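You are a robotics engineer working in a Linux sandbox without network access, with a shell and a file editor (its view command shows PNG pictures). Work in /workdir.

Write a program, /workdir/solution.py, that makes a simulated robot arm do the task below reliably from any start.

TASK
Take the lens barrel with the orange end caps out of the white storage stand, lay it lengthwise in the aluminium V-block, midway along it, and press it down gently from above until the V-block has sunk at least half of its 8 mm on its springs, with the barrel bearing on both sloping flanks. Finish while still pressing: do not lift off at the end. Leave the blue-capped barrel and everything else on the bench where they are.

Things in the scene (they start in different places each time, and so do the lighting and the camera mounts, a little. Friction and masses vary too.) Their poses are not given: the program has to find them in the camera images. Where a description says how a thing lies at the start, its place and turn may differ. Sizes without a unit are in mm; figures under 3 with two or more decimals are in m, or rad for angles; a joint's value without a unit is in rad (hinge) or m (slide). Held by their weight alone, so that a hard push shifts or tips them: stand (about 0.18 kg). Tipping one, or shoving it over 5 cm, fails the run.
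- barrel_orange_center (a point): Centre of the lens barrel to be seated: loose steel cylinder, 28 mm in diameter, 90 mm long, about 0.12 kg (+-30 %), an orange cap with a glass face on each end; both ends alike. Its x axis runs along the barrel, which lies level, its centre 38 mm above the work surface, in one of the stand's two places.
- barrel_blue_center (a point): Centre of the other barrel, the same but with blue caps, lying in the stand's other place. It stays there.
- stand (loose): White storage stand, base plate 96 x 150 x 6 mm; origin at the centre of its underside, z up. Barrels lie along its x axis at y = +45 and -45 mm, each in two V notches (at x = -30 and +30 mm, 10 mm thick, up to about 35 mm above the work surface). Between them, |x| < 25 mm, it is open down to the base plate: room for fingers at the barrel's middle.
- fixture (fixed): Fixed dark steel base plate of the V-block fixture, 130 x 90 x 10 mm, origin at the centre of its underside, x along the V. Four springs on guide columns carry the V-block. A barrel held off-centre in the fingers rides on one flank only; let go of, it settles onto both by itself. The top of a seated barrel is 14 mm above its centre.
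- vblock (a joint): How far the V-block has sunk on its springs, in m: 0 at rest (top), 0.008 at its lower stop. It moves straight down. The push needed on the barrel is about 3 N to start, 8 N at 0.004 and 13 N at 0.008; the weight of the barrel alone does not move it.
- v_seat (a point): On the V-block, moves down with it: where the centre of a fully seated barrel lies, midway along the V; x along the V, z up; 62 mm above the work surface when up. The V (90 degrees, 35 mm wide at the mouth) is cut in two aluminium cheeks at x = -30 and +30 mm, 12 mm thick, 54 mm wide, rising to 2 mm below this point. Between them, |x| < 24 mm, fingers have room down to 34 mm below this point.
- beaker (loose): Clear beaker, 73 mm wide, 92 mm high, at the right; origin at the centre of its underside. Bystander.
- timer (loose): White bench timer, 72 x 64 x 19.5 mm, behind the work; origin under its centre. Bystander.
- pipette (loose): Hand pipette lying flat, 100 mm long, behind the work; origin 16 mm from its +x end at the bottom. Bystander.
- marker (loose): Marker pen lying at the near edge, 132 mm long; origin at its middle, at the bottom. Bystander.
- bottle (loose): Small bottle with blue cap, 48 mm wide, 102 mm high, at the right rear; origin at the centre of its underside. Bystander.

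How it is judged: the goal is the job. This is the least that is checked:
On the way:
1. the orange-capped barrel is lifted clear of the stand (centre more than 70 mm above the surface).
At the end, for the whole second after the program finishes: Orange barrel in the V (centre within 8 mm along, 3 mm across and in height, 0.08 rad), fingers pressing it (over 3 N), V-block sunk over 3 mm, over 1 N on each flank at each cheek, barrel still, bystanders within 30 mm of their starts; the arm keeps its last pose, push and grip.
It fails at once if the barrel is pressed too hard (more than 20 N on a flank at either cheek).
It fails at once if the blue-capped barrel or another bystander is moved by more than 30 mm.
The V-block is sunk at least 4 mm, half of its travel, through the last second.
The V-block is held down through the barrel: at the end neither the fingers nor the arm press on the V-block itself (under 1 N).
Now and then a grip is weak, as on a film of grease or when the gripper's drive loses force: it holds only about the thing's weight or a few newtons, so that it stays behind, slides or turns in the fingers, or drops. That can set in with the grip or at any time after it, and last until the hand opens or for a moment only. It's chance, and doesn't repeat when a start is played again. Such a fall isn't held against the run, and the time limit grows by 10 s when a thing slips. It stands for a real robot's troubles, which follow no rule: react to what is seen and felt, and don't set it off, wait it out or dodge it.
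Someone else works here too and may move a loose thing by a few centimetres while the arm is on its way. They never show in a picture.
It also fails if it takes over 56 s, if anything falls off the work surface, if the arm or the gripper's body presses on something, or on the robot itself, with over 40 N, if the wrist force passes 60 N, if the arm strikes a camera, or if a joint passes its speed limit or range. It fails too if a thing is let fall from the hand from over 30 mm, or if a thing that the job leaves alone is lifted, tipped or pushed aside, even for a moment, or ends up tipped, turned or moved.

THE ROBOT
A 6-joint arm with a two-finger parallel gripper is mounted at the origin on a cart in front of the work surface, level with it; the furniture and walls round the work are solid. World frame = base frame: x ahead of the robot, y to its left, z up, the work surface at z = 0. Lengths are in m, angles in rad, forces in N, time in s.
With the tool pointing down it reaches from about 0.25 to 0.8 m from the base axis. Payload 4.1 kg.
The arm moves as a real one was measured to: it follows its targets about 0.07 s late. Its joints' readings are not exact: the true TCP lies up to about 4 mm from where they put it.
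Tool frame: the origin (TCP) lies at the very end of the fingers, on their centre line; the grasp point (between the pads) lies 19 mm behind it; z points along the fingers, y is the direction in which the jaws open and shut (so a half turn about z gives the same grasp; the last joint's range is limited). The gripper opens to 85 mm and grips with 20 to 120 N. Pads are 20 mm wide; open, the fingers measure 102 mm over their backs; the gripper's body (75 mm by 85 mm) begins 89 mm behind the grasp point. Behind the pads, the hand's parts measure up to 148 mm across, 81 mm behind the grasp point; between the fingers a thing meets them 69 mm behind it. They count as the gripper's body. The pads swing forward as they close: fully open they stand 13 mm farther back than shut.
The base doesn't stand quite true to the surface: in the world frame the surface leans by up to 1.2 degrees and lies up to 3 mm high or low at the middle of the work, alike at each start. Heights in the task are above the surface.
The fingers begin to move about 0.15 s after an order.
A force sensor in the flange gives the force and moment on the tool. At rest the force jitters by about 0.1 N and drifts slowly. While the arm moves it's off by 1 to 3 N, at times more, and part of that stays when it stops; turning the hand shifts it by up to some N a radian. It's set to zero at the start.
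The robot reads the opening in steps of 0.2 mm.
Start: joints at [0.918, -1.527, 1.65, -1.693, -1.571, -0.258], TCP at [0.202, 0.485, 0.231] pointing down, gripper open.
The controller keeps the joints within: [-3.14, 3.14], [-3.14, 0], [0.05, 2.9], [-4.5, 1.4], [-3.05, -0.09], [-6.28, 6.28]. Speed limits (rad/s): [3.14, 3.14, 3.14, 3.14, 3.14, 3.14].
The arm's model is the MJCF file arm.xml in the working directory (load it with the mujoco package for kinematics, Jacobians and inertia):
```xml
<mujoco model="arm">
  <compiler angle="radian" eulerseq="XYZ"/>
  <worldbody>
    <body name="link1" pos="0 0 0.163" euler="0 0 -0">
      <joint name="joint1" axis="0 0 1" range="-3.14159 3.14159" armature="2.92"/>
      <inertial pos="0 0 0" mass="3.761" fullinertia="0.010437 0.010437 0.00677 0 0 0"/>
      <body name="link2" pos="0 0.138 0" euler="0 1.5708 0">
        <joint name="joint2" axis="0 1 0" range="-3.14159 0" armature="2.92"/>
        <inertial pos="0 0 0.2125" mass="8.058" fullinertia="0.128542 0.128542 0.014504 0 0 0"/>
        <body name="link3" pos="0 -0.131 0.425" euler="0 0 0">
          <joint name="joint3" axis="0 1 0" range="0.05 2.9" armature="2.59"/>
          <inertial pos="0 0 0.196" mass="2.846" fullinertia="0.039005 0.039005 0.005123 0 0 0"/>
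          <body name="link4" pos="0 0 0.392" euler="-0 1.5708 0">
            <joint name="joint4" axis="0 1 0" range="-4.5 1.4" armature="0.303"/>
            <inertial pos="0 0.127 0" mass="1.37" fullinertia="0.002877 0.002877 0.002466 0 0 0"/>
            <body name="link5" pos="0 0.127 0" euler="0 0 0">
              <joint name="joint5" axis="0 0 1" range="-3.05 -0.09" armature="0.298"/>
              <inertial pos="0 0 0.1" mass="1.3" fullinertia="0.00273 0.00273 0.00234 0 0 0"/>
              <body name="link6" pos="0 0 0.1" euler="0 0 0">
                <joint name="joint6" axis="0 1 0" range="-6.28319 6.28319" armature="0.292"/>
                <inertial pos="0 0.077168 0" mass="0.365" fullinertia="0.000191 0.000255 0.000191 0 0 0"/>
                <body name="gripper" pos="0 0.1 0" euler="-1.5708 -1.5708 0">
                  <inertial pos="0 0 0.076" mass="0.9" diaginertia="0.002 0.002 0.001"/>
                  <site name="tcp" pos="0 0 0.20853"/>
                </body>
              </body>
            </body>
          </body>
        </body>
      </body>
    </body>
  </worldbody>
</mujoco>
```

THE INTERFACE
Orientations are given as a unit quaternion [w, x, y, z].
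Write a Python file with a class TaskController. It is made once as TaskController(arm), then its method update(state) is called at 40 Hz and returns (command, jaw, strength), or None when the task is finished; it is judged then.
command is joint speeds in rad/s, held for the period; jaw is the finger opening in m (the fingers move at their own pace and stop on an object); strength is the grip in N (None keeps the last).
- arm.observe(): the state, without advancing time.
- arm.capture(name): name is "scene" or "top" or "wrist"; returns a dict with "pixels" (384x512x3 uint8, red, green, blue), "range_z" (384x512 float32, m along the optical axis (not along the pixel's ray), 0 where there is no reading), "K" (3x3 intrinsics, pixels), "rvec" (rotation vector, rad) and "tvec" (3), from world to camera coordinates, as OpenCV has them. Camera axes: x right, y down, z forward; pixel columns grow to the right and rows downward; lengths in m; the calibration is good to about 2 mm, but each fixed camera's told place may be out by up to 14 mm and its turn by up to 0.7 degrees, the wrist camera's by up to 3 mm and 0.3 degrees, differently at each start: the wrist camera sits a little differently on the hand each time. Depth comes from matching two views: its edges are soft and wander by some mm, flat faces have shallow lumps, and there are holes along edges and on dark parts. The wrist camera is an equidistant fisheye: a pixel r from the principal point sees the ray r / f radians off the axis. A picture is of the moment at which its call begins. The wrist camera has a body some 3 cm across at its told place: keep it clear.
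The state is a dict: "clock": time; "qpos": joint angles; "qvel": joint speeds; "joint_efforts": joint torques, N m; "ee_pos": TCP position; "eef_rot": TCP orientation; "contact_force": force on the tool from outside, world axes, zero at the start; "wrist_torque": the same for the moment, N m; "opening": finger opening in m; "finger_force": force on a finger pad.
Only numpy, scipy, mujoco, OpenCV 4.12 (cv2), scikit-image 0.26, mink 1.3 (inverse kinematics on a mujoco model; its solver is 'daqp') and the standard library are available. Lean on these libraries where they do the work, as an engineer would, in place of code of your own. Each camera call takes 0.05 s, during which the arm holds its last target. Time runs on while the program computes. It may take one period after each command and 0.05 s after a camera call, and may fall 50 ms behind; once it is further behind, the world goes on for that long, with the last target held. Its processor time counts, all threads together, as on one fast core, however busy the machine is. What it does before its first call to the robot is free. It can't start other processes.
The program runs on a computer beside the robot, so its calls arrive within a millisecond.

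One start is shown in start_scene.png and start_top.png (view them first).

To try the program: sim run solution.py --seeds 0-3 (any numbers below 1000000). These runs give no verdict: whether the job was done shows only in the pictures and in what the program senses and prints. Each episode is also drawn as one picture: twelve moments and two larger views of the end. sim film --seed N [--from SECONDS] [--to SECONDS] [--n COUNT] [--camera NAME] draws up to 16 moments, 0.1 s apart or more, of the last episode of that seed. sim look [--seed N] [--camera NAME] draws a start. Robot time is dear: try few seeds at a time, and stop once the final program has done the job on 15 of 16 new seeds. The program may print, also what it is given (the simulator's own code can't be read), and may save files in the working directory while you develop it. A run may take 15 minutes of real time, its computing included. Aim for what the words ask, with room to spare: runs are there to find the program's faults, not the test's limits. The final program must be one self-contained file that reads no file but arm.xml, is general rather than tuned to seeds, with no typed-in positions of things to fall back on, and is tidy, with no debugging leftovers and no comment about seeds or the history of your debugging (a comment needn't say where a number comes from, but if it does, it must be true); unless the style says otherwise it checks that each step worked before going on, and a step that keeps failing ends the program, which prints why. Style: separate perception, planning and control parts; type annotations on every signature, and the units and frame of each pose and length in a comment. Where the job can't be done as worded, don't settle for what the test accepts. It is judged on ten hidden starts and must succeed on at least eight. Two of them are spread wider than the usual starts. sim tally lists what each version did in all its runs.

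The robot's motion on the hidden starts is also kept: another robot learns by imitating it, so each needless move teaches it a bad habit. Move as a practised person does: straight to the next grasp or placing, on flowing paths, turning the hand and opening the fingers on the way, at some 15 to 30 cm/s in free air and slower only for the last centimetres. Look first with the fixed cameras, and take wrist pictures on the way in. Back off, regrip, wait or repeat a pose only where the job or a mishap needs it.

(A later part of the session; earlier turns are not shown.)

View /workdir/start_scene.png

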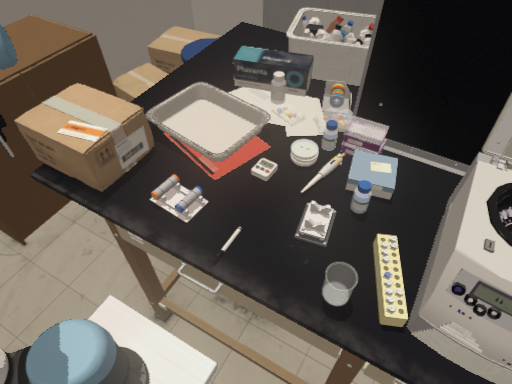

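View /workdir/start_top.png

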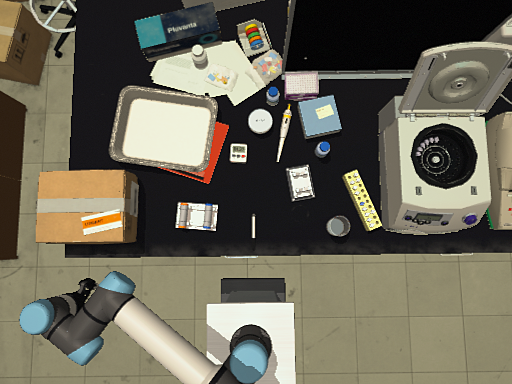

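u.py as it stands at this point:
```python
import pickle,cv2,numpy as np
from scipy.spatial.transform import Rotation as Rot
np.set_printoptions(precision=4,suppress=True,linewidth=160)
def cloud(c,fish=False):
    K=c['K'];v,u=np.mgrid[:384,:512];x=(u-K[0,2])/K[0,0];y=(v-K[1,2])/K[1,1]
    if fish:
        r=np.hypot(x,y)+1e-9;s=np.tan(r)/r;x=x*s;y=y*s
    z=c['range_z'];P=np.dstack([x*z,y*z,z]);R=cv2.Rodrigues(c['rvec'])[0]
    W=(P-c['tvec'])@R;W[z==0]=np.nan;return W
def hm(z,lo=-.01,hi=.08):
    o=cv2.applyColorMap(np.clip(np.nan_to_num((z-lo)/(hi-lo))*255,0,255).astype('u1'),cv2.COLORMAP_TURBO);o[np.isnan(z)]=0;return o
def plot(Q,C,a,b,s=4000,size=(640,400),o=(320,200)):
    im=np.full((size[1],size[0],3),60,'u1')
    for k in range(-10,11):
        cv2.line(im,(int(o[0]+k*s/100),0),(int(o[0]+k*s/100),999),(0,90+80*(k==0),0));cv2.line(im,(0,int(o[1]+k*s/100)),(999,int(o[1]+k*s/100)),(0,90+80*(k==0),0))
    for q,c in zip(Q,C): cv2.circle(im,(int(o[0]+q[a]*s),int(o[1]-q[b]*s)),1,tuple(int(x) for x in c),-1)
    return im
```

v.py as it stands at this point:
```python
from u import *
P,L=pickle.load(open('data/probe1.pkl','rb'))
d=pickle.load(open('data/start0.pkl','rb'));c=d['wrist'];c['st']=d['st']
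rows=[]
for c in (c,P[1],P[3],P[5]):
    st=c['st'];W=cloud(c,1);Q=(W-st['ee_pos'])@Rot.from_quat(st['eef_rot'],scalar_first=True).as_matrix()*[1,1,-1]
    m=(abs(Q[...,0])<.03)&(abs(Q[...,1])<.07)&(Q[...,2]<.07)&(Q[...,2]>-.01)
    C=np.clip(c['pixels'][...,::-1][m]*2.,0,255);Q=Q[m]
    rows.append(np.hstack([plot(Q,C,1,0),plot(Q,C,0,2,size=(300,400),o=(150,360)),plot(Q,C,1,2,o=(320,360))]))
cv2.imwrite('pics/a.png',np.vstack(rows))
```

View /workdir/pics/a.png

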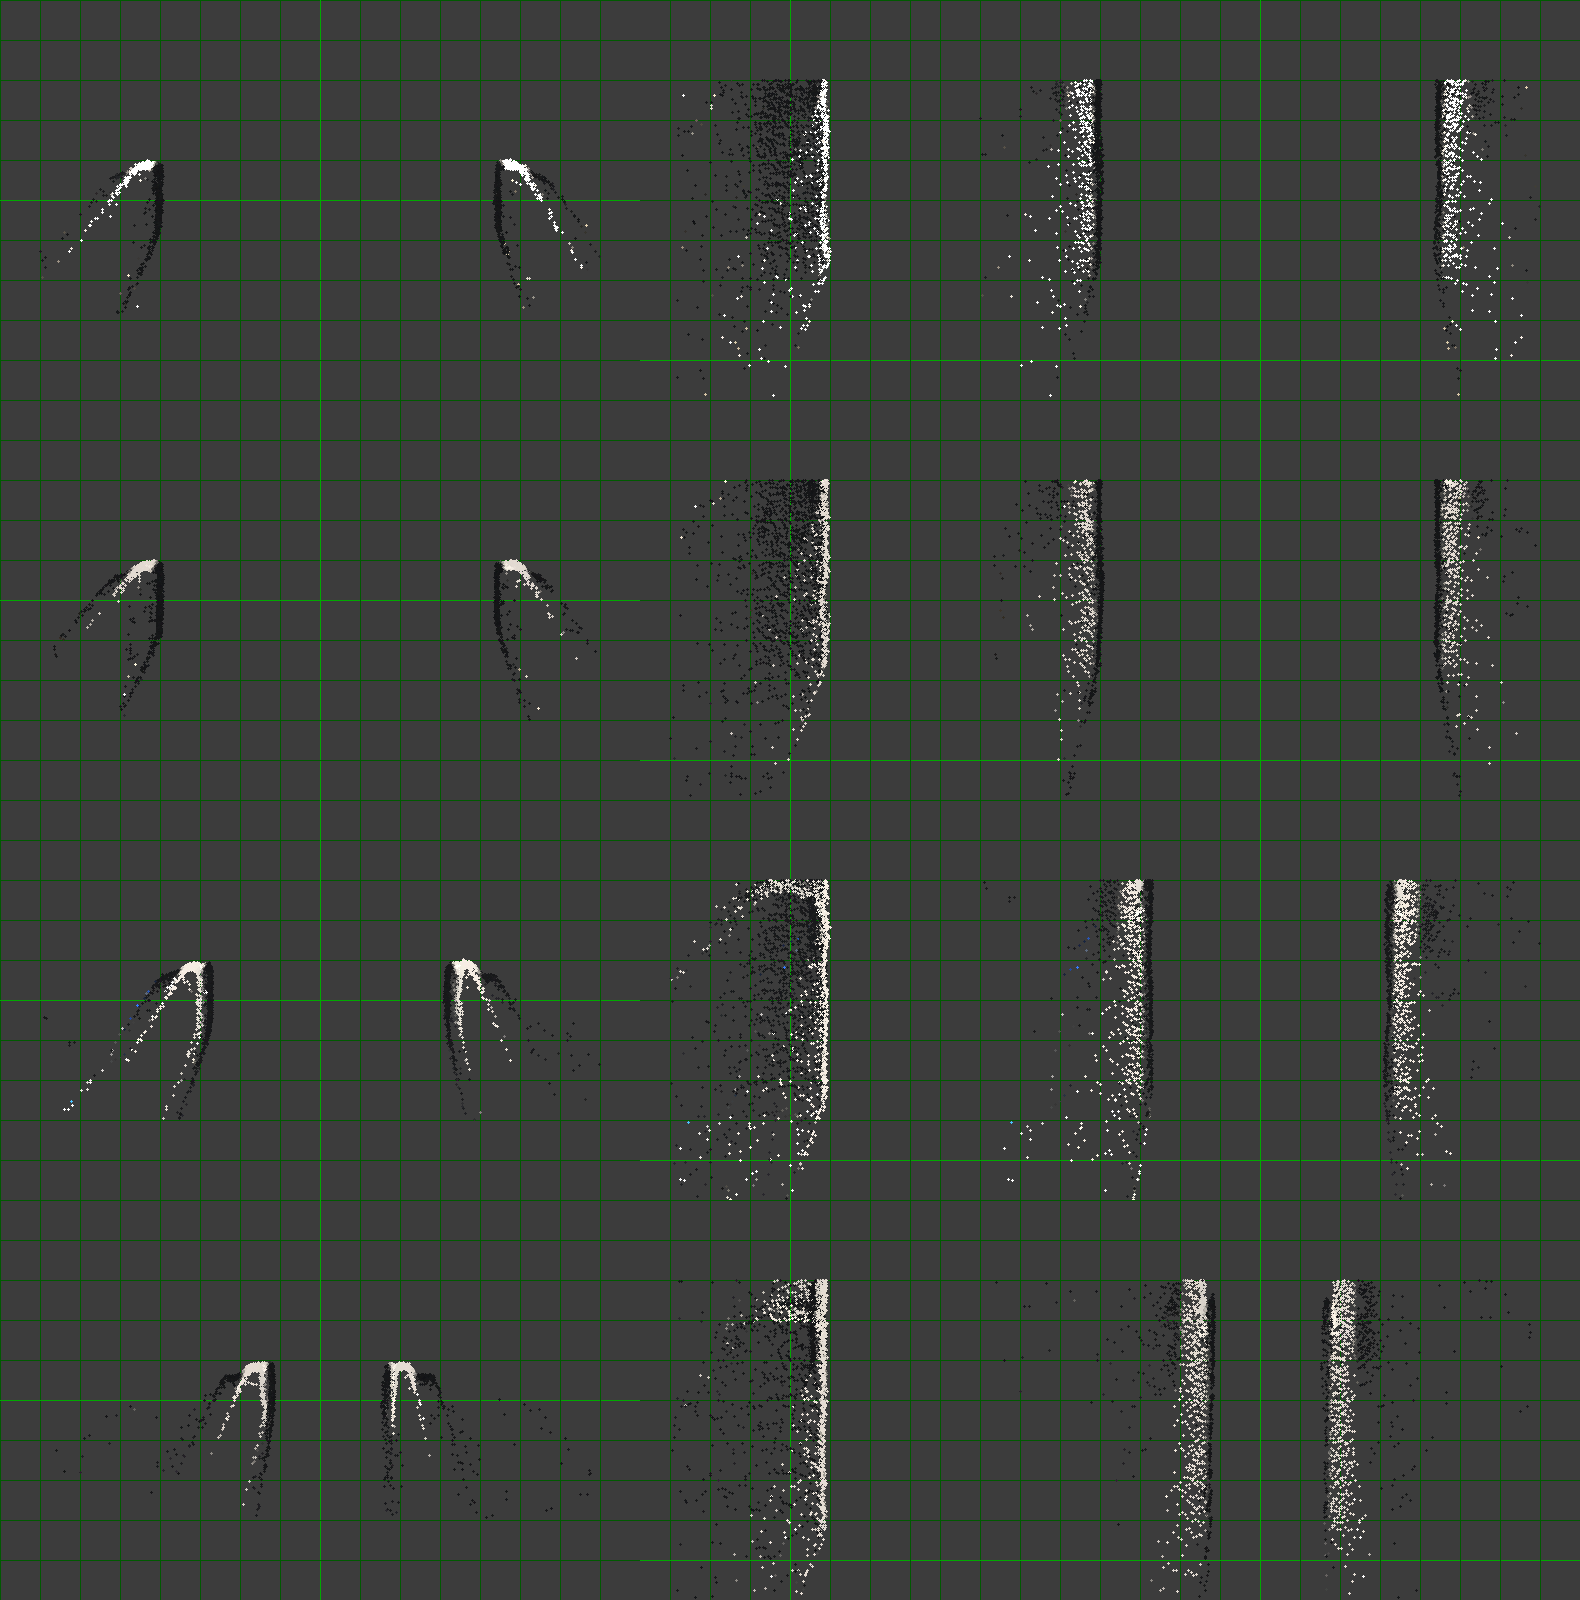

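```bash
cd /workdir; cat > solution.py <<'E'
"""Lay the orange-capped lens barrel in the sprung V-block and hold it pressed down.

The fixed cameras find the barrel and the V-block, and wrist pictures taken on the way refine
both. The barrel is laid in the V and let go, so that it settles on both flanks, and is then
pressed with the shut fingertips.

Units are m, rad, N and s. "World" is the robot's base frame. "Tool" has its origin at the TCP,
z along the fingers and y along the jaws' travel. "Seat" has its origin at the centre of a seated
barrel, x along the V and z up. A hand pose is the vector [x, y, z, yaw, pitch, roll]: the TCP
(m, world) and the turn (rad, intrinsic ZYX, world) of a hand that points straight down at zero.
"""
from __future__ import annotations

from itertools import combinations
from typing import Any, Callable, Generator, NamedTuple, Optional

import cv2
import mink
import mujoco
import numpy as np
from scipy.optimize import least_squares
from scipy.spatial.transform import Rotation

Array = np.ndarray
Command = tuple[Array, float, float]  # joint speeds (rad/s), opening (m), grip (N)

PERIOD = 0.025  # s
UP = np.array([0.0, 0.0, 1.0])  # world

# Sizes of the things, m.
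BARREL_RADIUS = 0.014
CAP_SPACING = 0.083  # between the middles of the two caps
SEAT_HEIGHT = 0.062  # seat above the bench, V-block up
CHEEK_X, CHEEK_TOP, DECK_TOP, BASE_TOP = 0.030, -0.002, -0.034, -0.052  # seat frame
CHEEK_HALF, DECK_HALF, BASE_HALF = (0.006, 0.027), (0.052, 0.035), (0.065, 0.045)  # seat x, y
PAD_HALF_WIDTH = 0.010  # tool x
FINGER_THICKNESS = 0.009  # tool y
REACH = (0.25, 0.82)  # from the base axis


class StepFailed(Exception):
    """A step of the job keeps failing; the message says why."""


def unit(vector: Array) -> Array:
    return vector / np.linalg.norm(vector)


# ================================================================================ perception

class Frame(NamedTuple):
    origin: Array  # m, world
    axes: Array  # columns are the frame's axes, world

    def local(self, points: Array) -> Array:
        """Points (m, world) in this frame (m)."""
        return (points - self.origin) @ self.axes


class Barrel(NamedTuple):
    centre: Array  # m; world unless said otherwise
    axis: Array  # unit vector in the same frame, of either sign


class View(NamedTuple):
    hsv: Array
    eye: Array  # the camera's place, m, world
    rays: Array  # unit ray of each pixel, world
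    ranges: Array  # m along each ray, NaN without a reading
    points: Array  # m, world, NaN without a reading
    focal: float  # pixels per rad


def pixel_rays(intrinsics: Array, shape: tuple[int, int], fisheye: bool) -> Array:
    """Unit ray of each pixel, camera frame."""
    rows, columns = np.indices(shape, dtype=np.float32)
    x = (columns - float(intrinsics[0, 2])) / float(intrinsics[0, 0])
    y = (rows - float(intrinsics[1, 2])) / float(intrinsics[1, 1])
    radius = np.maximum(np.hypot(x, y), 1e-6)
    angle = radius if fisheye else np.arctan(radius)
    scale = np.sin(angle) / radius
    return np.dstack([x * scale, y * scale, np.cos(angle)])


def tool_frame(state: dict[str, Any]) -> Frame:
    turn = Rotation.from_quat(state["eef_rot"], scalar_first=True)
    return Frame(np.asarray(state["ee_pos"]), turn.as_matrix())


def upright_axes(yaw: float, up: Array) -> Array:
    """Axes (world) with z along `up` and x heading `yaw` (rad, world)."""
    side = unit(np.cross(up, [np.cos(yaw), np.sin(yaw), 0.0]))
    return np.column_stack([np.cross(side, up), side, up])


def heading(direction: Array) -> float:
    """Angle of a direction (world) about the world's z axis, rad."""
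    return float(np.arctan2(direction[1], direction[0]))


class Cameras:
    """Turns pictures into world-frame views."""

    def __init__(self, arm: Any) -> None:
        self.arm = arm
        self.rays: dict[str, Array] = {}
        self.wrist_error = np.zeros(3)  # seen minus true place of a point, m, tool

    def _view(self, name: str, error: Array) -> View:
        """Take a picture; `error` (m, world) is taken off the camera's told place."""
        shot = self.arm.capture(name)
        depth = shot["range_z"]
        if name not in self.rays:
            self.rays[name] = pixel_rays(shot["K"], depth.shape, name == "wrist")
        to_camera = cv2.Rodrigues(np.asarray(shot["rvec"], float))[0]
        eye = -to_camera.T @ np.ravel(shot["tvec"]) - error
        rays = cv2.transform(self.rays[name], to_camera.T)
        ranges = np.where(depth > 0, depth, np.float32("nan")) / self.rays[name][..., 2]
        points = rays * ranges[..., None] + eye.astype(np.float32)
        hsv = cv2.cvtColor(shot["pixels"], cv2.COLOR_RGB2HSV)
        return View(hsv, eye, rays, ranges, points, float(shot["K"][0, 0]))

    def fixed(self, name: str) -> View:
        return self._view(name, np.zeros(3))

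    def wrist(self) -> tuple[View, Frame]:
        """A wrist view and the tool frame at its moment."""
        tool = tool_frame(self.arm.observe())
        return self._view("wrist", tool.axes @ self.wrist_error), tool

    def calibrate_wrist(self, opening: float) -> None:
        """Measure the wrist camera's error on the empty pads, `opening` (m) apart."""
        view, tool = self.wrist()
        x, y, z = tool.local(view.points[view.ranges < 0.25]).T  # m, tool
        on_pad = (z > -0.055) & (z < -0.028) & (np.abs(x) < 0.018)
        fronts, insides = [], []
        for side in (-1.0, 1.0):
            finger = on_pad & (np.abs(side * y - opening / 2) < 0.014)
            if finger.sum() < 100:
                raise StepFailed("the wrist camera does not show the fingers")
            front = np.percentile(x[finger], 85)
            fronts.append(front)
            insides.append(side * np.percentile(side * y[finger & (x > front - 0.012)], 25))
        self.wrist_error += [np.mean(fronts) - PAD_HALF_WIDTH, np.mean(insides), 0.0]


def solid_points(view: View, near: Array, radius: float) -> Array:
    """Points (m, world) within `radius` (m) of `near` (m, world), less those smeared at edges."""
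    down, across = np.gradient(view.ranges)
    steepness = np.hypot(down, across) * view.focal / view.ranges
    offsets = view.points - near.astype(np.float32)
    close = np.einsum("ijk,ijk->ij", offsets, offsets) < radius ** 2
    return view.points[close & (steepness < 3.5)].astype(float)


def find_bench(view: View) -> Frame:
    """The dark work surface, as a frame that lies in it with z along its normal."""
    points = view.points[::4, ::4][view.hsv[::4, ::4, 2] < 90].astype(float)
    points = points[(np.abs(points[:, 2]) < 0.04) & (points[:, 0] > REACH[0])
                    & (np.hypot(points[:, 0], points[:, 1]) < REACH[1])]
    if len(points) < 100:
        raise StepFailed("the work surface is not seen")
    design = np.column_stack([points[:, :2], np.ones(len(points))])
    plane = np.array([0.0, 0.0, np.median(points[:, 2])])
    for tolerance in (0.02, 0.01, 0.006, 0.004):  # m
        inliers = np.abs(design @ plane - points[:, 2]) < tolerance
        plane = np.linalg.lstsq(design[inliers], points[inliers, 2], rcond=None)[0]
    return Frame(plane[2] * UP, upright_axes(0.0, unit(np.array([-plane[0], -plane[1], 1.0]))))


def find_caps(view: View) -> list[Array]:
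    """Middles (m, world) of the cap-sized orange patches over the bench, the largest first."""
    orange = cv2.inRange(view.hsv, (8, 115, 60), (21, 255, 255))
    orange = cv2.morphologyEx(orange, cv2.MORPH_CLOSE, np.ones((3, 3), np.uint8))
    _, labels, stats, _ = cv2.connectedComponentsWithStats(orange)
    caps = []
    for label in 1 + np.argsort(-stats[1:, cv2.CC_STAT_AREA])[:60]:
        left, top, width, height, area = stats[label]
        box = np.s_[top:top + height, left:left + width]
        patch = labels[box] == label
        ranges = view.ranges[box][patch]
        if np.isfinite(ranges).sum() < 3:
            ranges = view.ranges[max(top - 2, 0):top + height + 2, max(left - 2, 0):left + width + 2]
        ranges = np.sort(ranges[np.isfinite(ranges)])
        if area < 3 or not len(ranges):
            continue
        distance = ranges[len(ranges) // 3]  # m
        pixel = distance / view.focal  # m
        middle = view.eye + distance * unit(view.rays[box][patch].mean(axis=0))
        if (max(width, height) * pixel < 0.05 and area * pixel ** 2 > 4e-5
                and -0.03 < middle[2] < 0.3 and np.hypot(*middle[:2]) < REACH[1] + 0.05):
            caps.append(middle)
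    return caps


def fit_barrel(view: View, first: Array, second: Array) -> Optional[tuple[float, Barrel]]:
    """The barrel between two caps (m, world) and its misfit (m); None if there is none.

    The caps' rays fix the plane that holds the axis; the depth of the body places it in that plane.
    """
    along = unit(second - first)
    side = unit(np.cross(first - view.eye, along))
    frame = Frame((first + second) / 2, np.column_stack([along, side, np.cross(side, along)]))
    offsets = view.points - frame.origin.astype(np.float32)
    close = np.einsum("ijk,ijk->ij", offsets, offsets) < 0.04 ** 2
    x, y, z = frame.local(view.points[close & (view.hsv[..., 1] < 80)]).T  # z towards the camera
    body = (np.abs(x) < 0.033) & (np.abs(y) < 0.55 * BARREL_RADIUS) & (np.abs(z) < 0.016)
    if body.sum() < 15 or np.count_nonzero(np.histogram(x[body], 6, (-0.033, 0.033))[0]) < 5:
        return None
    on_axis = np.column_stack([x[body], z[body] - np.sqrt(BARREL_RADIUS ** 2 - y[body] ** 2)])
    dx, dz, x0, z0 = cv2.fitLine(on_axis, cv2.DIST_HUBER, 0.001, 1e-5, 1e-4).ravel()
    scatter = np.median(np.abs((on_axis - [x0, z0]) @ [-dz, dx]))
    axis = frame.axes @ [dx, 0.0, dz]
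    outward = frame.axes @ [-dz, 0.0, dx] * np.sign(dx)
    bulge = np.pi / 4 * BARREL_RADIUS * outward  # from the axis to the mean visible surface
    surface = frame.origin + frame.axes @ [x0, 0.0, z0] + bulge
    ends = [view.eye + ray * ((surface - view.eye) @ outward) / (ray @ outward) - bulge
            for ray in (first - view.eye, second - view.eye)]
    length_error = abs(np.linalg.norm(ends[1] - ends[0]) - CAP_SPACING)
    if scatter > 0.004 or length_error > 0.012:
        return None
    return float(scatter + length_error), Barrel((ends[0] + ends[1]) / 2, axis)


def find_barrel(view: View) -> Optional[Barrel]:
    """The orange-capped barrel (world), if both its caps are in sight."""
    fits = [fit_barrel(view, first, second) for first, second in combinations(find_caps(view), 2)
            if abs(np.linalg.norm(second - first) - CAP_SPACING) < 0.02]
    fits = [fit for fit in fits if fit is not None]
    return min(fits, key=lambda fit: fit[0])[1] if fits else None


def barrel_in_hand(view: View, tool: Frame) -> Optional[Barrel]:
    """The barrel in the tool frame, if it is seen between the pads."""
    barrel = find_barrel(view)
    if barrel is None:
        return None
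    centre, axis = tool.local(barrel.centre), barrel.axis @ tool.axes
    if abs(centre[1]) > 0.008 or abs(centre[0]) > 0.045 or not -0.05 < centre[2] < 0.005:
        return None
    between_pads = np.array([1.0, 0.0, 1.0])  # the pads centre the barrel and square it
    return Barrel(centre * between_pads, unit(axis * between_pads) * np.sign(axis[0]))


def vblock_distance(points: Array) -> Array:
    """Signed distance (m) from points (m, seat) to the V-block, its base and the bench."""
    x, y, z = np.abs(points[:, 0]), np.abs(points[:, 1]), points[:, 2]

    def block(x_off: Array, half: tuple[float, float], top: float) -> Array:
        excess = np.stack([x_off - half[0], y - half[1], z - top])
        return np.linalg.norm(np.maximum(excess, 0), axis=0) + np.minimum(excess.max(axis=0), 0)

    flank = (z - y) / np.sqrt(2) + BARREL_RADIUS
    cheek = np.maximum(block(np.abs(x - CHEEK_X), CHEEK_HALF, CHEEK_TOP), flank)
    return np.minimum.reduce([cheek, block(x, DECK_HALF, DECK_TOP), block(x, BASE_HALF, BASE_TOP),
                              z + SEAT_HEIGHT])


def search_vblock(view: View) -> Optional[Frame]:
    """The seat, roughly: the best match to the V-block's heights and paleness within reach."""
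    cell, paleness = 0.005, 0.015  # m: the map's grid; the height error that a wrong shade equals
    bench = find_bench(view)
    corner = np.array([REACH[0], -0.6])  # of the map, m, bench frame
    seen = np.isfinite(view.ranges)
    points = bench.local(view.points[seen])
    pale = (view.hsv[seen][:, 1] < 70) & (view.hsv[seen][:, 2] > 110)
    shape = (round((REACH[1] - REACH[0]) / cell), round(-2 * corner[1] / cell))
    cells = np.rint((points[:, :2] - corner) / cell).astype(int)
    keep = np.all((cells >= 0) & (cells < shape), axis=1) & (points[:, 2] > -0.02)
    sums = np.zeros((*shape, 3), np.float32)
    np.add.at(sums, tuple(cells[keep].T),
              np.column_stack([points[keep, 2], paleness * pale[keep], np.ones(keep.sum())]))
    sums = cv2.GaussianBlur(sums, (3, 3), 0.6)
    plan = sums[..., :2] / np.maximum(sums[..., 2:], 1e-3)

    u, v = np.mgrid[-18:19, -18:19] * cell
    matches = []
    for yaw in np.linspace(-np.pi / 2, np.pi / 2, 24, endpoint=False):
        x = np.abs(u * np.cos(yaw) + v * np.sin(yaw))
        y = np.abs(v * np.cos(yaw) - u * np.sin(yaw))
        deck = (x < DECK_HALF[0]) & (y < DECK_HALF[1])
        top = np.select([(np.abs(x - CHEEK_X) < CHEEK_HALF[0]) & (y < CHEEK_HALF[1]), deck,
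                         (x < BASE_HALF[0]) & (y < BASE_HALF[1])],
                        [np.minimum(y - np.sqrt(2) * BARREL_RADIUS, CHEEK_TOP), DECK_TOP, BASE_TOP],
                        -SEAT_HEIGHT)
        template = np.dstack([top + SEAT_HEIGHT, paleness * deck]).astype(np.float32)
        mask = ((x < BASE_HALF[0] + 0.01) & (y < BASE_HALF[1] + 0.01)).astype(np.float32)
        errors = cv2.matchTemplate(plan, cv2.GaussianBlur(template, (5, 5), 0.9), cv2.TM_SQDIFF,
                                   mask=mask)
        error, _, (column, row), _ = cv2.minMaxLoc(errors)
        matches.append((error / mask.sum(), yaw, row, column))
    error, yaw, row, column = min(matches)
    if error > 0.010 ** 2:
        return None
    place = corner + cell * np.array([row, column]) + u.max()
    return Frame(bench.origin + bench.axes @ [*place, SEAT_HEIGHT],
                 upright_axes(yaw, bench.axes[:, 2]))


def fit_vblock(points: Array, guess: Frame, up: Array) -> Optional[Frame]:
    """The seat that fits the points (m, world) near `guess`; None unless both cheeks show."""
    height = guess.local(points)[:, 2]
    points = points[(height > DECK_TOP - 0.014) & (height < 0.014)]
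    if len(points) < 500:
        return None
    points = points[::1 + len(points) // 1500]

    def seat_of(values: Array) -> Frame:
        return Frame(values[:3], upright_axes(values[3], up))

    values = np.append(guess.origin, heading(guess.axes[:, 0]))
    for scale in (0.005, 0.0015):  # m
        values = least_squares(lambda trial: vblock_distance(seat_of(trial).local(points)), values,
                               loss="cauchy", f_scale=scale, x_scale=[1, 1, 1, 25], ftol=1e-3,
                               max_nfev=12).x
    seat = seat_of(values)
    local = seat.local(points)
    fitting = np.abs(vblock_distance(local)) < 0.002
    on_cheeks = local[fitting & (local[:, 2] > DECK_TOP / 2), 0]
    if fitting.mean() < 0.7 or min(np.sum(on_cheeks > 0), np.sum(on_cheeks < 0)) < 20:
        return None
    return seat


def deck_height(view: View, seat: Frame) -> Optional[float]:
    """Height (m, seat) of the plate under the cheeks, on the side that faces the camera."""
    x, y, z = seat.local(solid_points(view, seat.origin, 0.08)).T
    x = x * np.sign(seat.local(view.eye)[0])
    beside = (x > -0.005) & (x < 0.018) & (np.abs(y) < 0.030)
    beyond = (x > 0.040) & (x < 0.048) & (np.abs(y) < 0.020)
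    heights = z[(beside | beyond) & (np.abs(z - DECK_TOP + 0.004) < 0.009)]
    return float(np.median(heights)) if len(heights) > 40 else None


# ================================================================================== planning

FREE_SPEED = 0.30  # peak speed of a stroke in free air, m/s
TURN_SPEED = 1.5  # peak, rad/s
PEAK_TO_MEAN = 1.875  # of a minimum-jerk stroke's speed
GRASP_DEPTH = 0.018  # TCP below the barrel's centre, m
HOVER = 0.040  # TCP above the barrel's centre before the fingers go round it, m
WIDE, NARROW = 0.058, 0.040  # openings that pass round the barrel, m


class Stroke(NamedTuple):
    start: float  # s on the path's clock
    duration: float  # s
    change: Array  # of the hand pose


class Path:
    """The hand's course as a sum of minimum-jerk strokes: where they overlap, it flows."""

    def __init__(self, pose: Array) -> None:
        self.clock = 0.0  # s
        self.goal = pose.copy()  # hand pose once every stroke has ended
        self.strokes: list[Stroke] = []

    def progress(self, stroke: Stroke) -> float:
        return min((self.clock - stroke.start) / stroke.duration, 1.0)

    def pose(self) -> Array:
        """The hand pose wanted now."""
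        pose = self.goal.copy()
        for stroke in self.strokes:
            u = self.progress(stroke)
            pose -= stroke.change * (1 - u ** 3 * (10 - 15 * u + 6 * u ** 2))
        return pose

    def head_for(self, goal: Array, speed: float = FREE_SPEED, least: float = 0.45) -> Stroke:
        """Add a stroke to the hand pose `goal`, peaking at `speed` (m/s), of `least` s or more."""
        change = goal - self.goal
        steady = max(np.linalg.norm(change[:3]) / speed, np.abs(change[3:]).max() / TURN_SPEED)
        self.strokes.append(Stroke(self.clock, max(PEAK_TO_MEAN * steady, least), change))
        self.goal = goal.copy()
        return self.strokes[-1]

    def advance(self) -> None:
        self.clock += PERIOD
        self.strokes = [stroke for stroke in self.strokes if self.progress(stroke) < 1]

    def stop_at(self, pose: Array) -> None:
        """Drop all strokes and stay at the hand pose."""
        self.goal, self.strokes = pose.copy(), []


def hand_pose(tool: Frame) -> Array:
    """The hand pose of a tool frame."""
    return np.append(tool.origin, Rotation.from_matrix(tool.axes * [1, -1, -1]).as_euler("ZYX"))


def hand_axes(pose: Array) -> Array:
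    """The tool's axes (world) at a hand pose."""
    return Rotation.from_euler("ZYX", pose[3:]).as_matrix() * [1, -1, -1]


def shifted(pose: Array, shift: Array) -> Array:
    """The hand pose moved by `shift` (m, world)."""
    return pose + np.append(shift, np.zeros(3))


def at_height(pose: Array, height: float) -> Array:
    """The hand pose with its TCP at `height` (m, world z)."""
    return shifted(pose, (height - pose[2]) * UP)


def pose_along(place: Array, axis: Array, up: Array, current: Array) -> Array:
    """Hand pose at `place` (m, world), square to `up`, with tool x along `axis` (world).

    Of the two such poses it is the one that turns the last joint least from the pose `current`.
    """
    natural = current[3] + heading(place) - heading(current)
    yaw = natural + (heading(axis) - natural + np.pi / 2) % np.pi - np.pi / 2
    _, pitch, roll = Rotation.from_matrix(upright_axes(yaw, up)).as_euler("ZYX")
    return np.append(place, [yaw, pitch, roll])


def grasp_pose(barrel: Barrel, depth: float, up: Array, current: Array) -> Array:
    """Hand pose square to the barrel, with the TCP `depth` (m) beyond its centre."""
    if not REACH[0] < np.hypot(*barrel.centre[:2]) < REACH[1]:
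        raise StepFailed("the barrel lies out of reach")
    slope = barrel.axis @ up
    if abs(slope) > 0.75:
        raise StepFailed("the barrel stands too steeply to be taken from above")
    if abs(slope) > 0.15:
        up = unit(up - slope * barrel.axis)
    return pose_along(barrel.centre - depth * up, barrel.axis, up, current)


def finger_room(points: Array, barrel: Barrel, up: Array) -> tuple[float, float]:
    """Opening and grasp depth (m) that keep the fingers off the points (m, world) around."""
    x, y, z = Frame(barrel.centre, upright_axes(heading(barrel.axis), up)).local(points).T
    depths = []
    for opening in (WIDE, NARROW):
        under = z[(np.abs(x) < PAD_HALF_WIDTH + 0.003) & (np.abs(y) > BARREL_RADIUS + 0.004)
                  & (np.abs(y) < opening / 2 + FINGER_THICKNESS + 0.003) & (z < 0.025)]
        floor = np.percentile(under, 95) if len(under) > 20 else -BARREL_RADIUS
        depths.append(float(np.clip(-floor - 0.004, 0.003, GRASP_DEPTH)))
    return (NARROW, depths[1]) if depths[1] > depths[0] + 0.002 else (WIDE, depths[0])


def laying_pose(seat: Frame, held: Barrel, current: Array) -> Array:
    """Hand pose that puts the barrel `held` (tool frame) level in the seat."""
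    pose = pose_along(seat.origin, seat.axes[:, 0], seat.axes[:, 2], current)
    pose[4] -= np.clip(np.arcsin(held.axis[2]), -0.6, 0.6)
    return shifted(pose, -hand_axes(pose) @ held.centre)


def highest_on_way(points: Array, start: Array, end: Array) -> float:
    """Top (m, world z) of the points under the hand's way from start to end (all m, world)."""
    way = end[:2] - start[:2]
    offsets = points[:, :2] - start[:2]
    share = np.clip(offsets @ way / max(way @ way, 1e-9), 0, 1)
    under = np.linalg.norm(offsets - share[:, None] * way, axis=1) < 0.06
    return float(np.max(points[under, 2], initial=0.0))


def is_seated(barrel: Barrel, seat: Frame) -> bool:
    offset = np.abs(seat.local(barrel.centre))  # m, seat
    return bool(np.all(offset < [0.005, 0.004, 0.004])
                and abs(barrel.axis @ seat.axes[:, 0]) > np.cos(0.1))


# =================================================================================== control

GRIP = 60.0  # N
SINK = 0.006  # how far the V-block is to be pressed down, m
SPRING_PRELOAD, SPRING_RATE = 3.0, 1250.0  # N, N/m
ATTEMPTS = 5


class Servo:
    """Joint speeds that take the arm's target along the hand poses."""

    def __init__(self) -> None:
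        model = mujoco.MjModel.from_xml_path("arm.xml")
        self.target = mink.Configuration(model)
        self.task = mink.FrameTask("tcp", "site", position_cost=1.0, orientation_cost=0.3)
        speeds = {model.joint(index).name: 2.0 for index in range(model.njnt)}  # rad/s
        self.limits = [mink.ConfigurationLimit(model, min_distance_from_limits=0.03),
                       mink.VelocityLimit(model, speeds)]

    def speeds_to(self, pose: Array) -> Array:
        """Joint speeds (rad/s) that reach the hand pose in one period."""
        turn = mink.SO3.from_matrix(hand_axes(pose))
        self.task.set_target(mink.SE3.from_rotation_and_translation(turn, pose[:3]))
        speeds = mink.solve_ik(self.target, [self.task], PERIOD, "daqp", damping=1e-6,
                               limits=self.limits)
        self.target.integrate_inplace(speeds, PERIOD)
        return speeds


class TaskController:
    """Runs the job as a generator of commands, one for each period."""

    def __init__(self, arm: Any) -> None:
        cv2.setNumThreads(1)
        self.cameras = Cameras(arm)
        self.servo = Servo()
        self.path = Path(np.zeros(6))
        self.state: dict[str, Any] = {}
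        self.force = np.zeros(3)  # smoothed force on the tool, N, world
        self.jaw = WIDE  # m
        self.up = UP  # the bench's normal, world
        self.surroundings = np.empty((0, 3))  # points of the things on the bench, m, world
        self.home = np.zeros(6)  # hand pose that leaves the fixed cameras a clear view
        self.commands = self.job()

    def update(self, state: dict[str, Any]) -> Optional[Command]:
        self.state = state
        self.force = self.force + 0.5 * (np.asarray(state["contact_force"]) - self.force)
        try:
            return next(self.commands, None)
        except StepFailed as reason:
            print(f"Stopped: {reason}.")
            return None

    # ------------------------------------------------------------------------------ moving

    def step(self) -> Command:
        self.path.advance()
        return self.servo.speeds_to(self.path.pose()), self.jaw, GRIP

    def follow(self, stroke: Stroke, share: float = 1.0,
               alarm: Callable[[], bool] = lambda: False) -> Generator[Command, None, bool]:
        """Move on until `share` of the stroke's time has passed; False if the alarm comes first."""
        while self.path.progress(stroke) < share:
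            if alarm():
                return False
            yield self.step()
        return True

    def wait(self, limit: float,
             done: Callable[[], bool] = lambda: False) -> Generator[Command, None, bool]:
        """Move on until `done`, for at most `limit` (s); whether it came true."""
        for _ in range(round(limit / PERIOD)):
            if done():
                return True
            yield self.step()
        return done()

    def halt(self) -> None:
        """Stay where the hand is now."""
        pose = self.path.pose()
        self.path.stop_at(shifted(pose, self.state["ee_pos"] - pose[:3]))

    def push_over(self, limit: float) -> Callable[[], bool]:
        """An alarm for the upward force on the tool rising by `limit` (N) from now."""
        rest = self.force[2]
        return lambda: self.force[2] - rest > limit

    def barrel_lost(self) -> bool:
        return self.state["opening"] < 2 * BARREL_RADIUS - 0.004

    def let_go(self, opening: float, rise: float) -> Generator[Command, None, None]:
        """Open to `opening` (m) and draw the fingers back by `rise` (m)."""
        self.jaw = opening
        if not (yield from self.wait(1.5, lambda: self.state["opening"] > NARROW - 0.005)):
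            raise StepFailed("the fingers do not open")
        back = shifted(self.path.goal, -rise * hand_axes(self.path.goal)[:, 2])
        yield from self.follow(self.path.head_for(back, least=0.55), 0.75)

    # ------------------------------------------------------------------------------- steps

    def job(self) -> Generator[Command, None, None]:
        self.servo.target.update(np.asarray(self.state["qpos"], float))
        self.home = hand_pose(tool_frame(self.state))
        self.path.stop_at(self.home)
        self.cameras.calibrate_wrist(self.state["opening"])
        barrel, seat = self.survey()
        for _ in range(ATTEMPTS):
            trouble = yield from self.pick(barrel)
            if trouble is None:
                trouble, seat = yield from self.carry_and_lay(seat)
            if trouble is None:
                trouble = yield from self.press(seat)
            if trouble is None:
                return
            print(f"{self.state['clock']:.1f} s: {trouble}; looking for it again.")
            barrel = yield from self.find_again()
        raise StepFailed(f"after {ATTEMPTS} attempts, {trouble}")

    def survey(self) -> tuple[Barrel, Frame]:
        """The barrel and the seat as the fixed cameras see them."""
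        barrel, seat = None, None
        for name in ("top", "scene") * 2:
            view = self.cameras.fixed(name)
            barrel = barrel or find_barrel(view)
            seat = seat or search_vblock(view)
            if barrel and seat:
                points = view.points[::2, ::2].reshape(-1, 3)
                self.surroundings = points[(points[:, 0] > 0.33) & (points[:, 2] > 0.03)]
                return barrel, seat
        raise StepFailed(f"the {'V-block' if barrel else 'orange-capped barrel'} is not seen")

    def find_again(self) -> Generator[Command, None, Barrel]:
        """The barrel at rest after a mishap; the arm draws aside only if no camera shows it."""
        self.jaw = WIDE
        earlier, misses = None, 0
        for _ in range(30):
            yield from self.wait(0.25)
            barrel = (find_barrel(self.cameras.wrist()[0]) or find_barrel(self.cameras.fixed("scene"))
                      or find_barrel(self.cameras.fixed("top")))
            if barrel and earlier and np.linalg.norm(barrel.centre - earlier.centre) < 0.003:
                return barrel
            earlier = barrel
            if barrel is None:
                misses += 1
                if misses == 2:
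                    self.path.head_for(at_height(self.path.goal, self.home[2]))
                elif misses == 7:
                    self.path.head_for(self.home)
        raise StepFailed("the barrel is not seen at rest anywhere on the bench")

    def reach_over(self, barrel: Barrel) -> Generator[Command, None, Barrel]:
        """Sweep towards the hover pose over the barrel; returns the barrel as last seen."""
        start = self.path.goal
        hover = grasp_pose(barrel, -HOVER, self.up, start)
        if np.linalg.norm(hover[:2] - start[:2]) > 0.02:
            height = max(start[2], hover[2], highest_on_way(self.surroundings, start, hover) + 0.025)
            if height > start[2]:
                yield from self.follow(self.path.head_for(at_height(start, height)), 0.5)
            sweep = self.path.head_for(at_height(hover, height))
            drop_time = PEAK_TO_MEAN * (height - hover[2]) / FREE_SPEED  # s
            yield from self.follow(sweep, max(0.5, 0.95 - drop_time / sweep.duration))
            view, _ = self.cameras.wrist()
            self.up = find_bench(view).axes[:, 2]
            barrel = find_barrel(view) or barrel
            hover = grasp_pose(barrel, -HOVER, self.up, hover)
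            least = (1 - self.path.progress(sweep)) * sweep.duration + 0.25  # s
        else:
            least = 0.45
        yield from self.follow(self.path.head_for(hover, least=least), 0.75)
        return barrel

    def pick(self, barrel: Barrel) -> Generator[Command, None, Optional[str]]:
        """Grip the barrel at its middle; returns what went wrong, if anything."""
        barrel = yield from self.reach_over(barrel)
        for _ in range(ATTEMPTS):
            view, _ = self.cameras.wrist()
            barrel = find_barrel(view)
            if barrel is None:
                return "the barrel is not under the hand"
            self.jaw, depth = finger_room(solid_points(view, barrel.centre, 0.07), barrel, self.up)
            hover = grasp_pose(barrel, -HOVER, self.up, self.path.goal)
            miss = hover - self.path.pose()
            if np.linalg.norm(miss[:2]) < 0.008 and np.abs(miss[3:]).max() < 0.15:
                break
            yield from self.follow(self.path.head_for(hover, 0.15), 0.9)
        else:
            return "the barrel keeps moving"
        grasp = grasp_pose(barrel, depth, self.up, hover)
        self.path.head_for(hover, least=0.35)
        descent = self.path.head_for(grasp, 0.13)
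        if not (yield from self.follow(descent, 0.9, self.push_over(10.0))):
            self.halt()
            yield from self.follow(self.path.head_for(hover))
            return "the fingers met something on the way round the barrel"

        self.jaw = 0.0
        yield from self.wait(1.2, lambda: self.state["finger_force"] > GRIP / 2 or self.barrel_lost())
        yield from self.wait(0.1)
        if abs(self.state["opening"] - 2 * BARREL_RADIUS) > 0.003:
            yield from self.let_go(WIDE, HOVER + depth)
            return "the fingers did not close on the barrel"
        return None

    def carry_and_lay(self, seat: Frame) -> Generator[Command, None, tuple[Optional[str], Frame]]:
        """Lay the gripped barrel in the V and let go; returns any trouble and the refined seat."""
        grasp = self.path.goal
        height = max(highest_on_way(self.surroundings, grasp, seat.origin) + 0.03,
                     seat.origin[2] + 0.035, grasp[2] + 0.05)  # of the TCP, m, world z
        lift = self.path.head_for(at_height(grasp, height), 0.19)
        yield from self.follow(lift, 0.45, self.barrel_lost)
        held = barrel_in_hand(*self.cameras.wrist())
        if held is None or self.barrel_lost():
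            self.jaw = WIDE
            return "the barrel stayed behind", seat

        sweep = self.path.head_for(at_height(laying_pose(seat, held, grasp), height), least=0.8)
        yield from self.follow(sweep, 0.62, self.barrel_lost)
        points = np.empty((0, 3))  # of the V-block, m, world
        for look in range(ATTEMPTS):
            if self.barrel_lost():
                break
            view, tool = self.cameras.wrist()
            points = np.vstack([points, solid_points(view, seat.origin, 0.09)])
            fitted = fit_vblock(points, seat, self.up)
            seat, held = fitted or seat, barrel_in_hand(view, tool) or held
            laid = laying_pose(seat, held, self.path.goal)
            miss = laid - self.path.pose()
            if look and fitted and np.linalg.norm(miss[:2]) < 0.006 and np.abs(miss[3:]).max() < 0.08:
                break
            least = (1 - self.path.progress(sweep)) * sweep.duration + 0.35  # s
            above = self.path.head_for(shifted(laid, 0.028 * self.up), least=least)
            yield from self.follow(above, 0.7, self.barrel_lost)
        else:
            raise StepFailed("the hand cannot line the barrel up with the V-block")
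        if self.barrel_lost():
            self.halt()
            return "the barrel slipped out of the fingers", seat

        self.path.head_for(shifted(laid, 0.028 * self.up), least=0.35)
        lowering = self.path.head_for(shifted(laid, -0.0005 * self.up), 0.06)
        if not (yield from self.follow(lowering, 0.95, self.push_over(8.0))):
            self.halt()
        yield from self.let_go(NARROW + 0.004, BARREL_RADIUS + 0.010 - held.centre[2])
        return None, seat

    def press(self, seat: Frame) -> Generator[Command, None, Optional[str]]:
        """Press the laid barrel with shut fingertips and stay; returns any trouble."""
        view, _ = self.cameras.wrist()
        barrel, deck_up = find_barrel(view), deck_height(view, seat)
        if barrel is None or deck_up is None or not is_seated(barrel, seat):
            return "the barrel is not seated midway in the V"
        self.jaw = 0.0
        top = pose_along(barrel.centre + BARREL_RADIUS * self.up, barrel.axis, self.up, self.path.goal)
        self.path.head_for(shifted(top, 0.010 * self.up))
        if not (yield from self.wait(1.5, lambda: self.state["opening"] < 0.004)):
            raise StepFailed("the fingers do not shut above the barrel")

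        rest = self.force[2]  # N
        touch_force = SPRING_PRELOAD + 1.5  # N
        descent = self.path.head_for(shifted(top, -(SINK + 0.008) * self.up), 0.025)
        if (yield from self.follow(descent, 1.0, self.push_over(touch_force))):
            yield from self.let_go(WIDE, HOVER)
            return "the fingertips did not meet the barrel"
        sunk = (self.force[2] - rest - SPRING_PRELOAD) / SPRING_RATE  # m
        pressed = shifted(top, self.state["ee_pos"] - top[:3] - (SINK - sunk) * self.up)
        self.path.stop_at(self.path.pose())
        for _ in range(ATTEMPTS):
            if not (yield from self.follow(self.path.head_for(pressed, 0.02), 1.0,
                                           lambda: self.force[2] - rest > 17.0)):
                self.halt()
            yield from self.wait(0.2)
            deck = deck_height(self.cameras.wrist()[0], seat)
            if deck is None:
                continue
            sunk, push = deck_up - deck, self.force[2] - rest  # m, N
            if abs(sunk - SINK) < 0.001 and push > touch_force:
                print(f"Done: the V-block is {1000 * sunk:.1f} mm down under {push:.1f} N.")
                return None
            pressed = shifted(self.path.goal, -np.clip(SINK - sunk, -0.004, 0.004) * self.up)
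        raise StepFailed("the V-block does not sink as it should")
E
cat > rec.txt <<'E'

import pickle as _pk, os as _os, time as _t
_Base=TaskController
class _Arm:
    def __init__(s,a): s.a=a; s.pics=[]
    def observe(s): return s.a.observe()
    def capture(s,n):
        st=s.a.observe(); c=s.a.capture(n); s.pics.append(dict(c,st=st,name=n)); return c
_ev=[]
def _wrap(n):
    f=globals()[n]
    def g(*a):
        t=_t.process_time(); r=f(*a); _ev.append((len(_A.pics)-1,n,round(1e3*(_t.process_time()-t)),tuple(r) if isinstance(r,tuple) else r)); return r
    globals()[n]=g
for _n in ('find_barrel','barrel_in_hand','search_vblock','fit_vblock','deck_height','finger_room','find_bench'): _wrap(_n)
class TaskController(_Base):
    def __init__(s,arm):
        global _A
        _A=_Arm(arm); super().__init__(_A); s.log=[]
    def tamper(s,st,r): return r
    def update(s,st):
        try: r=super().update(st)
        except Exception:
            import traceback; print(traceback.format_exc()); r=None
        if r is not None: r=s.tamper(st,r)
        s.log.append((st,s.path.pose(),s.jaw))
        if r is None:
            fn=f'data/r{int(_t.time())%100000}_{_os.urandom(1).hex()}.pkl'
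            _pk.dump((_A.pics,s.log,_ev,s.cameras.wrist_error),open(fn,'wb')); print(fn, 't=',st['clock'], 'cal',(s.cameras.wrist_error*1e3).round(1))
        return r
E
cat > t0.py <<'E'
from u import *
import solution as S,time
class A:
    def set(s,c): s.c=c
    def observe(s): return s.c['st']
    def capture(s,n): return s.c
def T(f,*a):
    t=time.process_time();r=f(*a);print('  ',f.__name__,round(1e3*(time.process_time()-t)),'ms',[x if np.ndim(x)<2 else x[:,0] for x in r] if isinstance(r,tuple) and len(r)==2 and not isinstance(r[0],tuple) else r if not isinstance(r,(tuple,np.ndarray)) else '');return r
if __name__=='__main__':
    cv2.setNumThreads(1)
    a=A();C=S.Cameras(a);d=pickle.load(open('data/start0.pkl','rb'))
    a.set(dict(d['wrist'],st=d['st']));T(C.calibrate_wrist,.085);print(C.wrist_error)
    for n in('scene','top'):
        a.set(d[n]);v=T(C.fixed,n);T(S.find_barrel,v);seat=T(S.search_vblock,v)
    P,L=pickle.load(open('data/probe1.pkl','rb'))
    for c in P:
        print(c['tag']);a.set(c);v,t=T(C.wrist);b=T(S.find_barrel,v);up=S.find_bench(v).axes[:,2];print(up)
        if c['tag'][0]=='v': s=T(S.fit_vblock,T(S.solid_points,v,seat.origin,.09),seat,up);T(S.deck_height,v,s or seat)
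        elif b: T(S.finger_room,S.solid_points(v,b.centre,.07),b,up)
E
OMP_NUM_THREADS=1 python t0.py
```

```text
   calibrate_wrist 12 ms None
[-0.0012  0.0023  0.    ]
   fixed 8 ms 
   find_barrel 7 ms [array([0.4666, 0.2242, 0.0475]), array([ 0.9718, -0.2349, -0.0187])]
   search_vblock 153 ms [array([ 0.5962, -0.1099,  0.0719]), array([ 0.9912, -0.1306, -0.0207])]
   fixed 6 ms 
   find_barrel 6 ms None
   search_vblock 134 ms [array([ 0.601 , -0.1094,  0.0721]), array([ 0.9913, -0.1307, -0.0165])]
mv
   wrist 5 ms 
   find_barrel 9 ms [array([0.4687, 0.2272, 0.0454]), array([ 0.9697, -0.2443, -0.0022])]
[0.0156 0.0099 0.9998]
   finger_room 1 ms [0.058, 0.018]
b200
   wrist 5 ms 
   find_barrel 6 ms [array([0.4711, 0.225 , 0.0457]), array([-0.9709,  0.239 ,  0.014 ])]
[0.012  0.0094 0.9999]
   finger_room 1 ms [0.058, 0.018]
b130
   wrist 3 ms 
   find_barrel 6 ms [array([0.4711, 0.2249, 0.0451]), array([-0.971 ,  0.2387,  0.0113])]
[0.012  0.0094 0.9999]
   finger_room 1 ms [0.058, 0.018]
b80
   wrist 3 ms 
   find_barrel 9 ms [array([0.4712, 0.2246, 0.0446]), array([-0.9699,  0.2432,  0.0102])]
[0.0123 0.0093 0.9999]
   finger_room 1 ms [0.058, 0.018]
v130side
   wrist 3 ms 
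   find_barrel 5 ms [array([0.4725, 0.2215, 0.0458]), array([-0.971 ,  0.2369,  0.031 ])]
[0.0147 0.0108 0.9998]
   solid_points 4 ms 
   fit_vblock 12 ms [array([ 0.5975, -0.1104,  0.0719]), array([ 0.9962, -0.0863, -0.0137])]
   deck_height 4 ms -0.03398321698655342
v130
   wrist 3 ms 
   find_barrel 6 ms [array([0.4719, 0.2213, 0.0452]), array([-0.9695,  0.2434,  0.0272])]
[0.0151 0.0112 0.9998]
   solid_points 4 ms 
   fit_vblock 11 ms [array([ 0.5978, -0.1119,  0.0719]), array([ 0.9961, -0.0871, -0.0141])]
   deck_height 4 ms -0.03386575246646089
v90
   wrist 3 ms 
   find_barrel 5 ms [array([0.4726, 0.2207, 0.0457]), array([-0.977 ,  0.2107,  0.0331])]
[0.0149 0.0111 0.9998]
   solid_points 4 ms 
   fit_vblock 12 ms [array([ 0.5979, -0.1108,  0.0715]), array([ 0.9936, -0.1119, -0.0136])]
   deck_height 4 ms -0.03390601493957271
```

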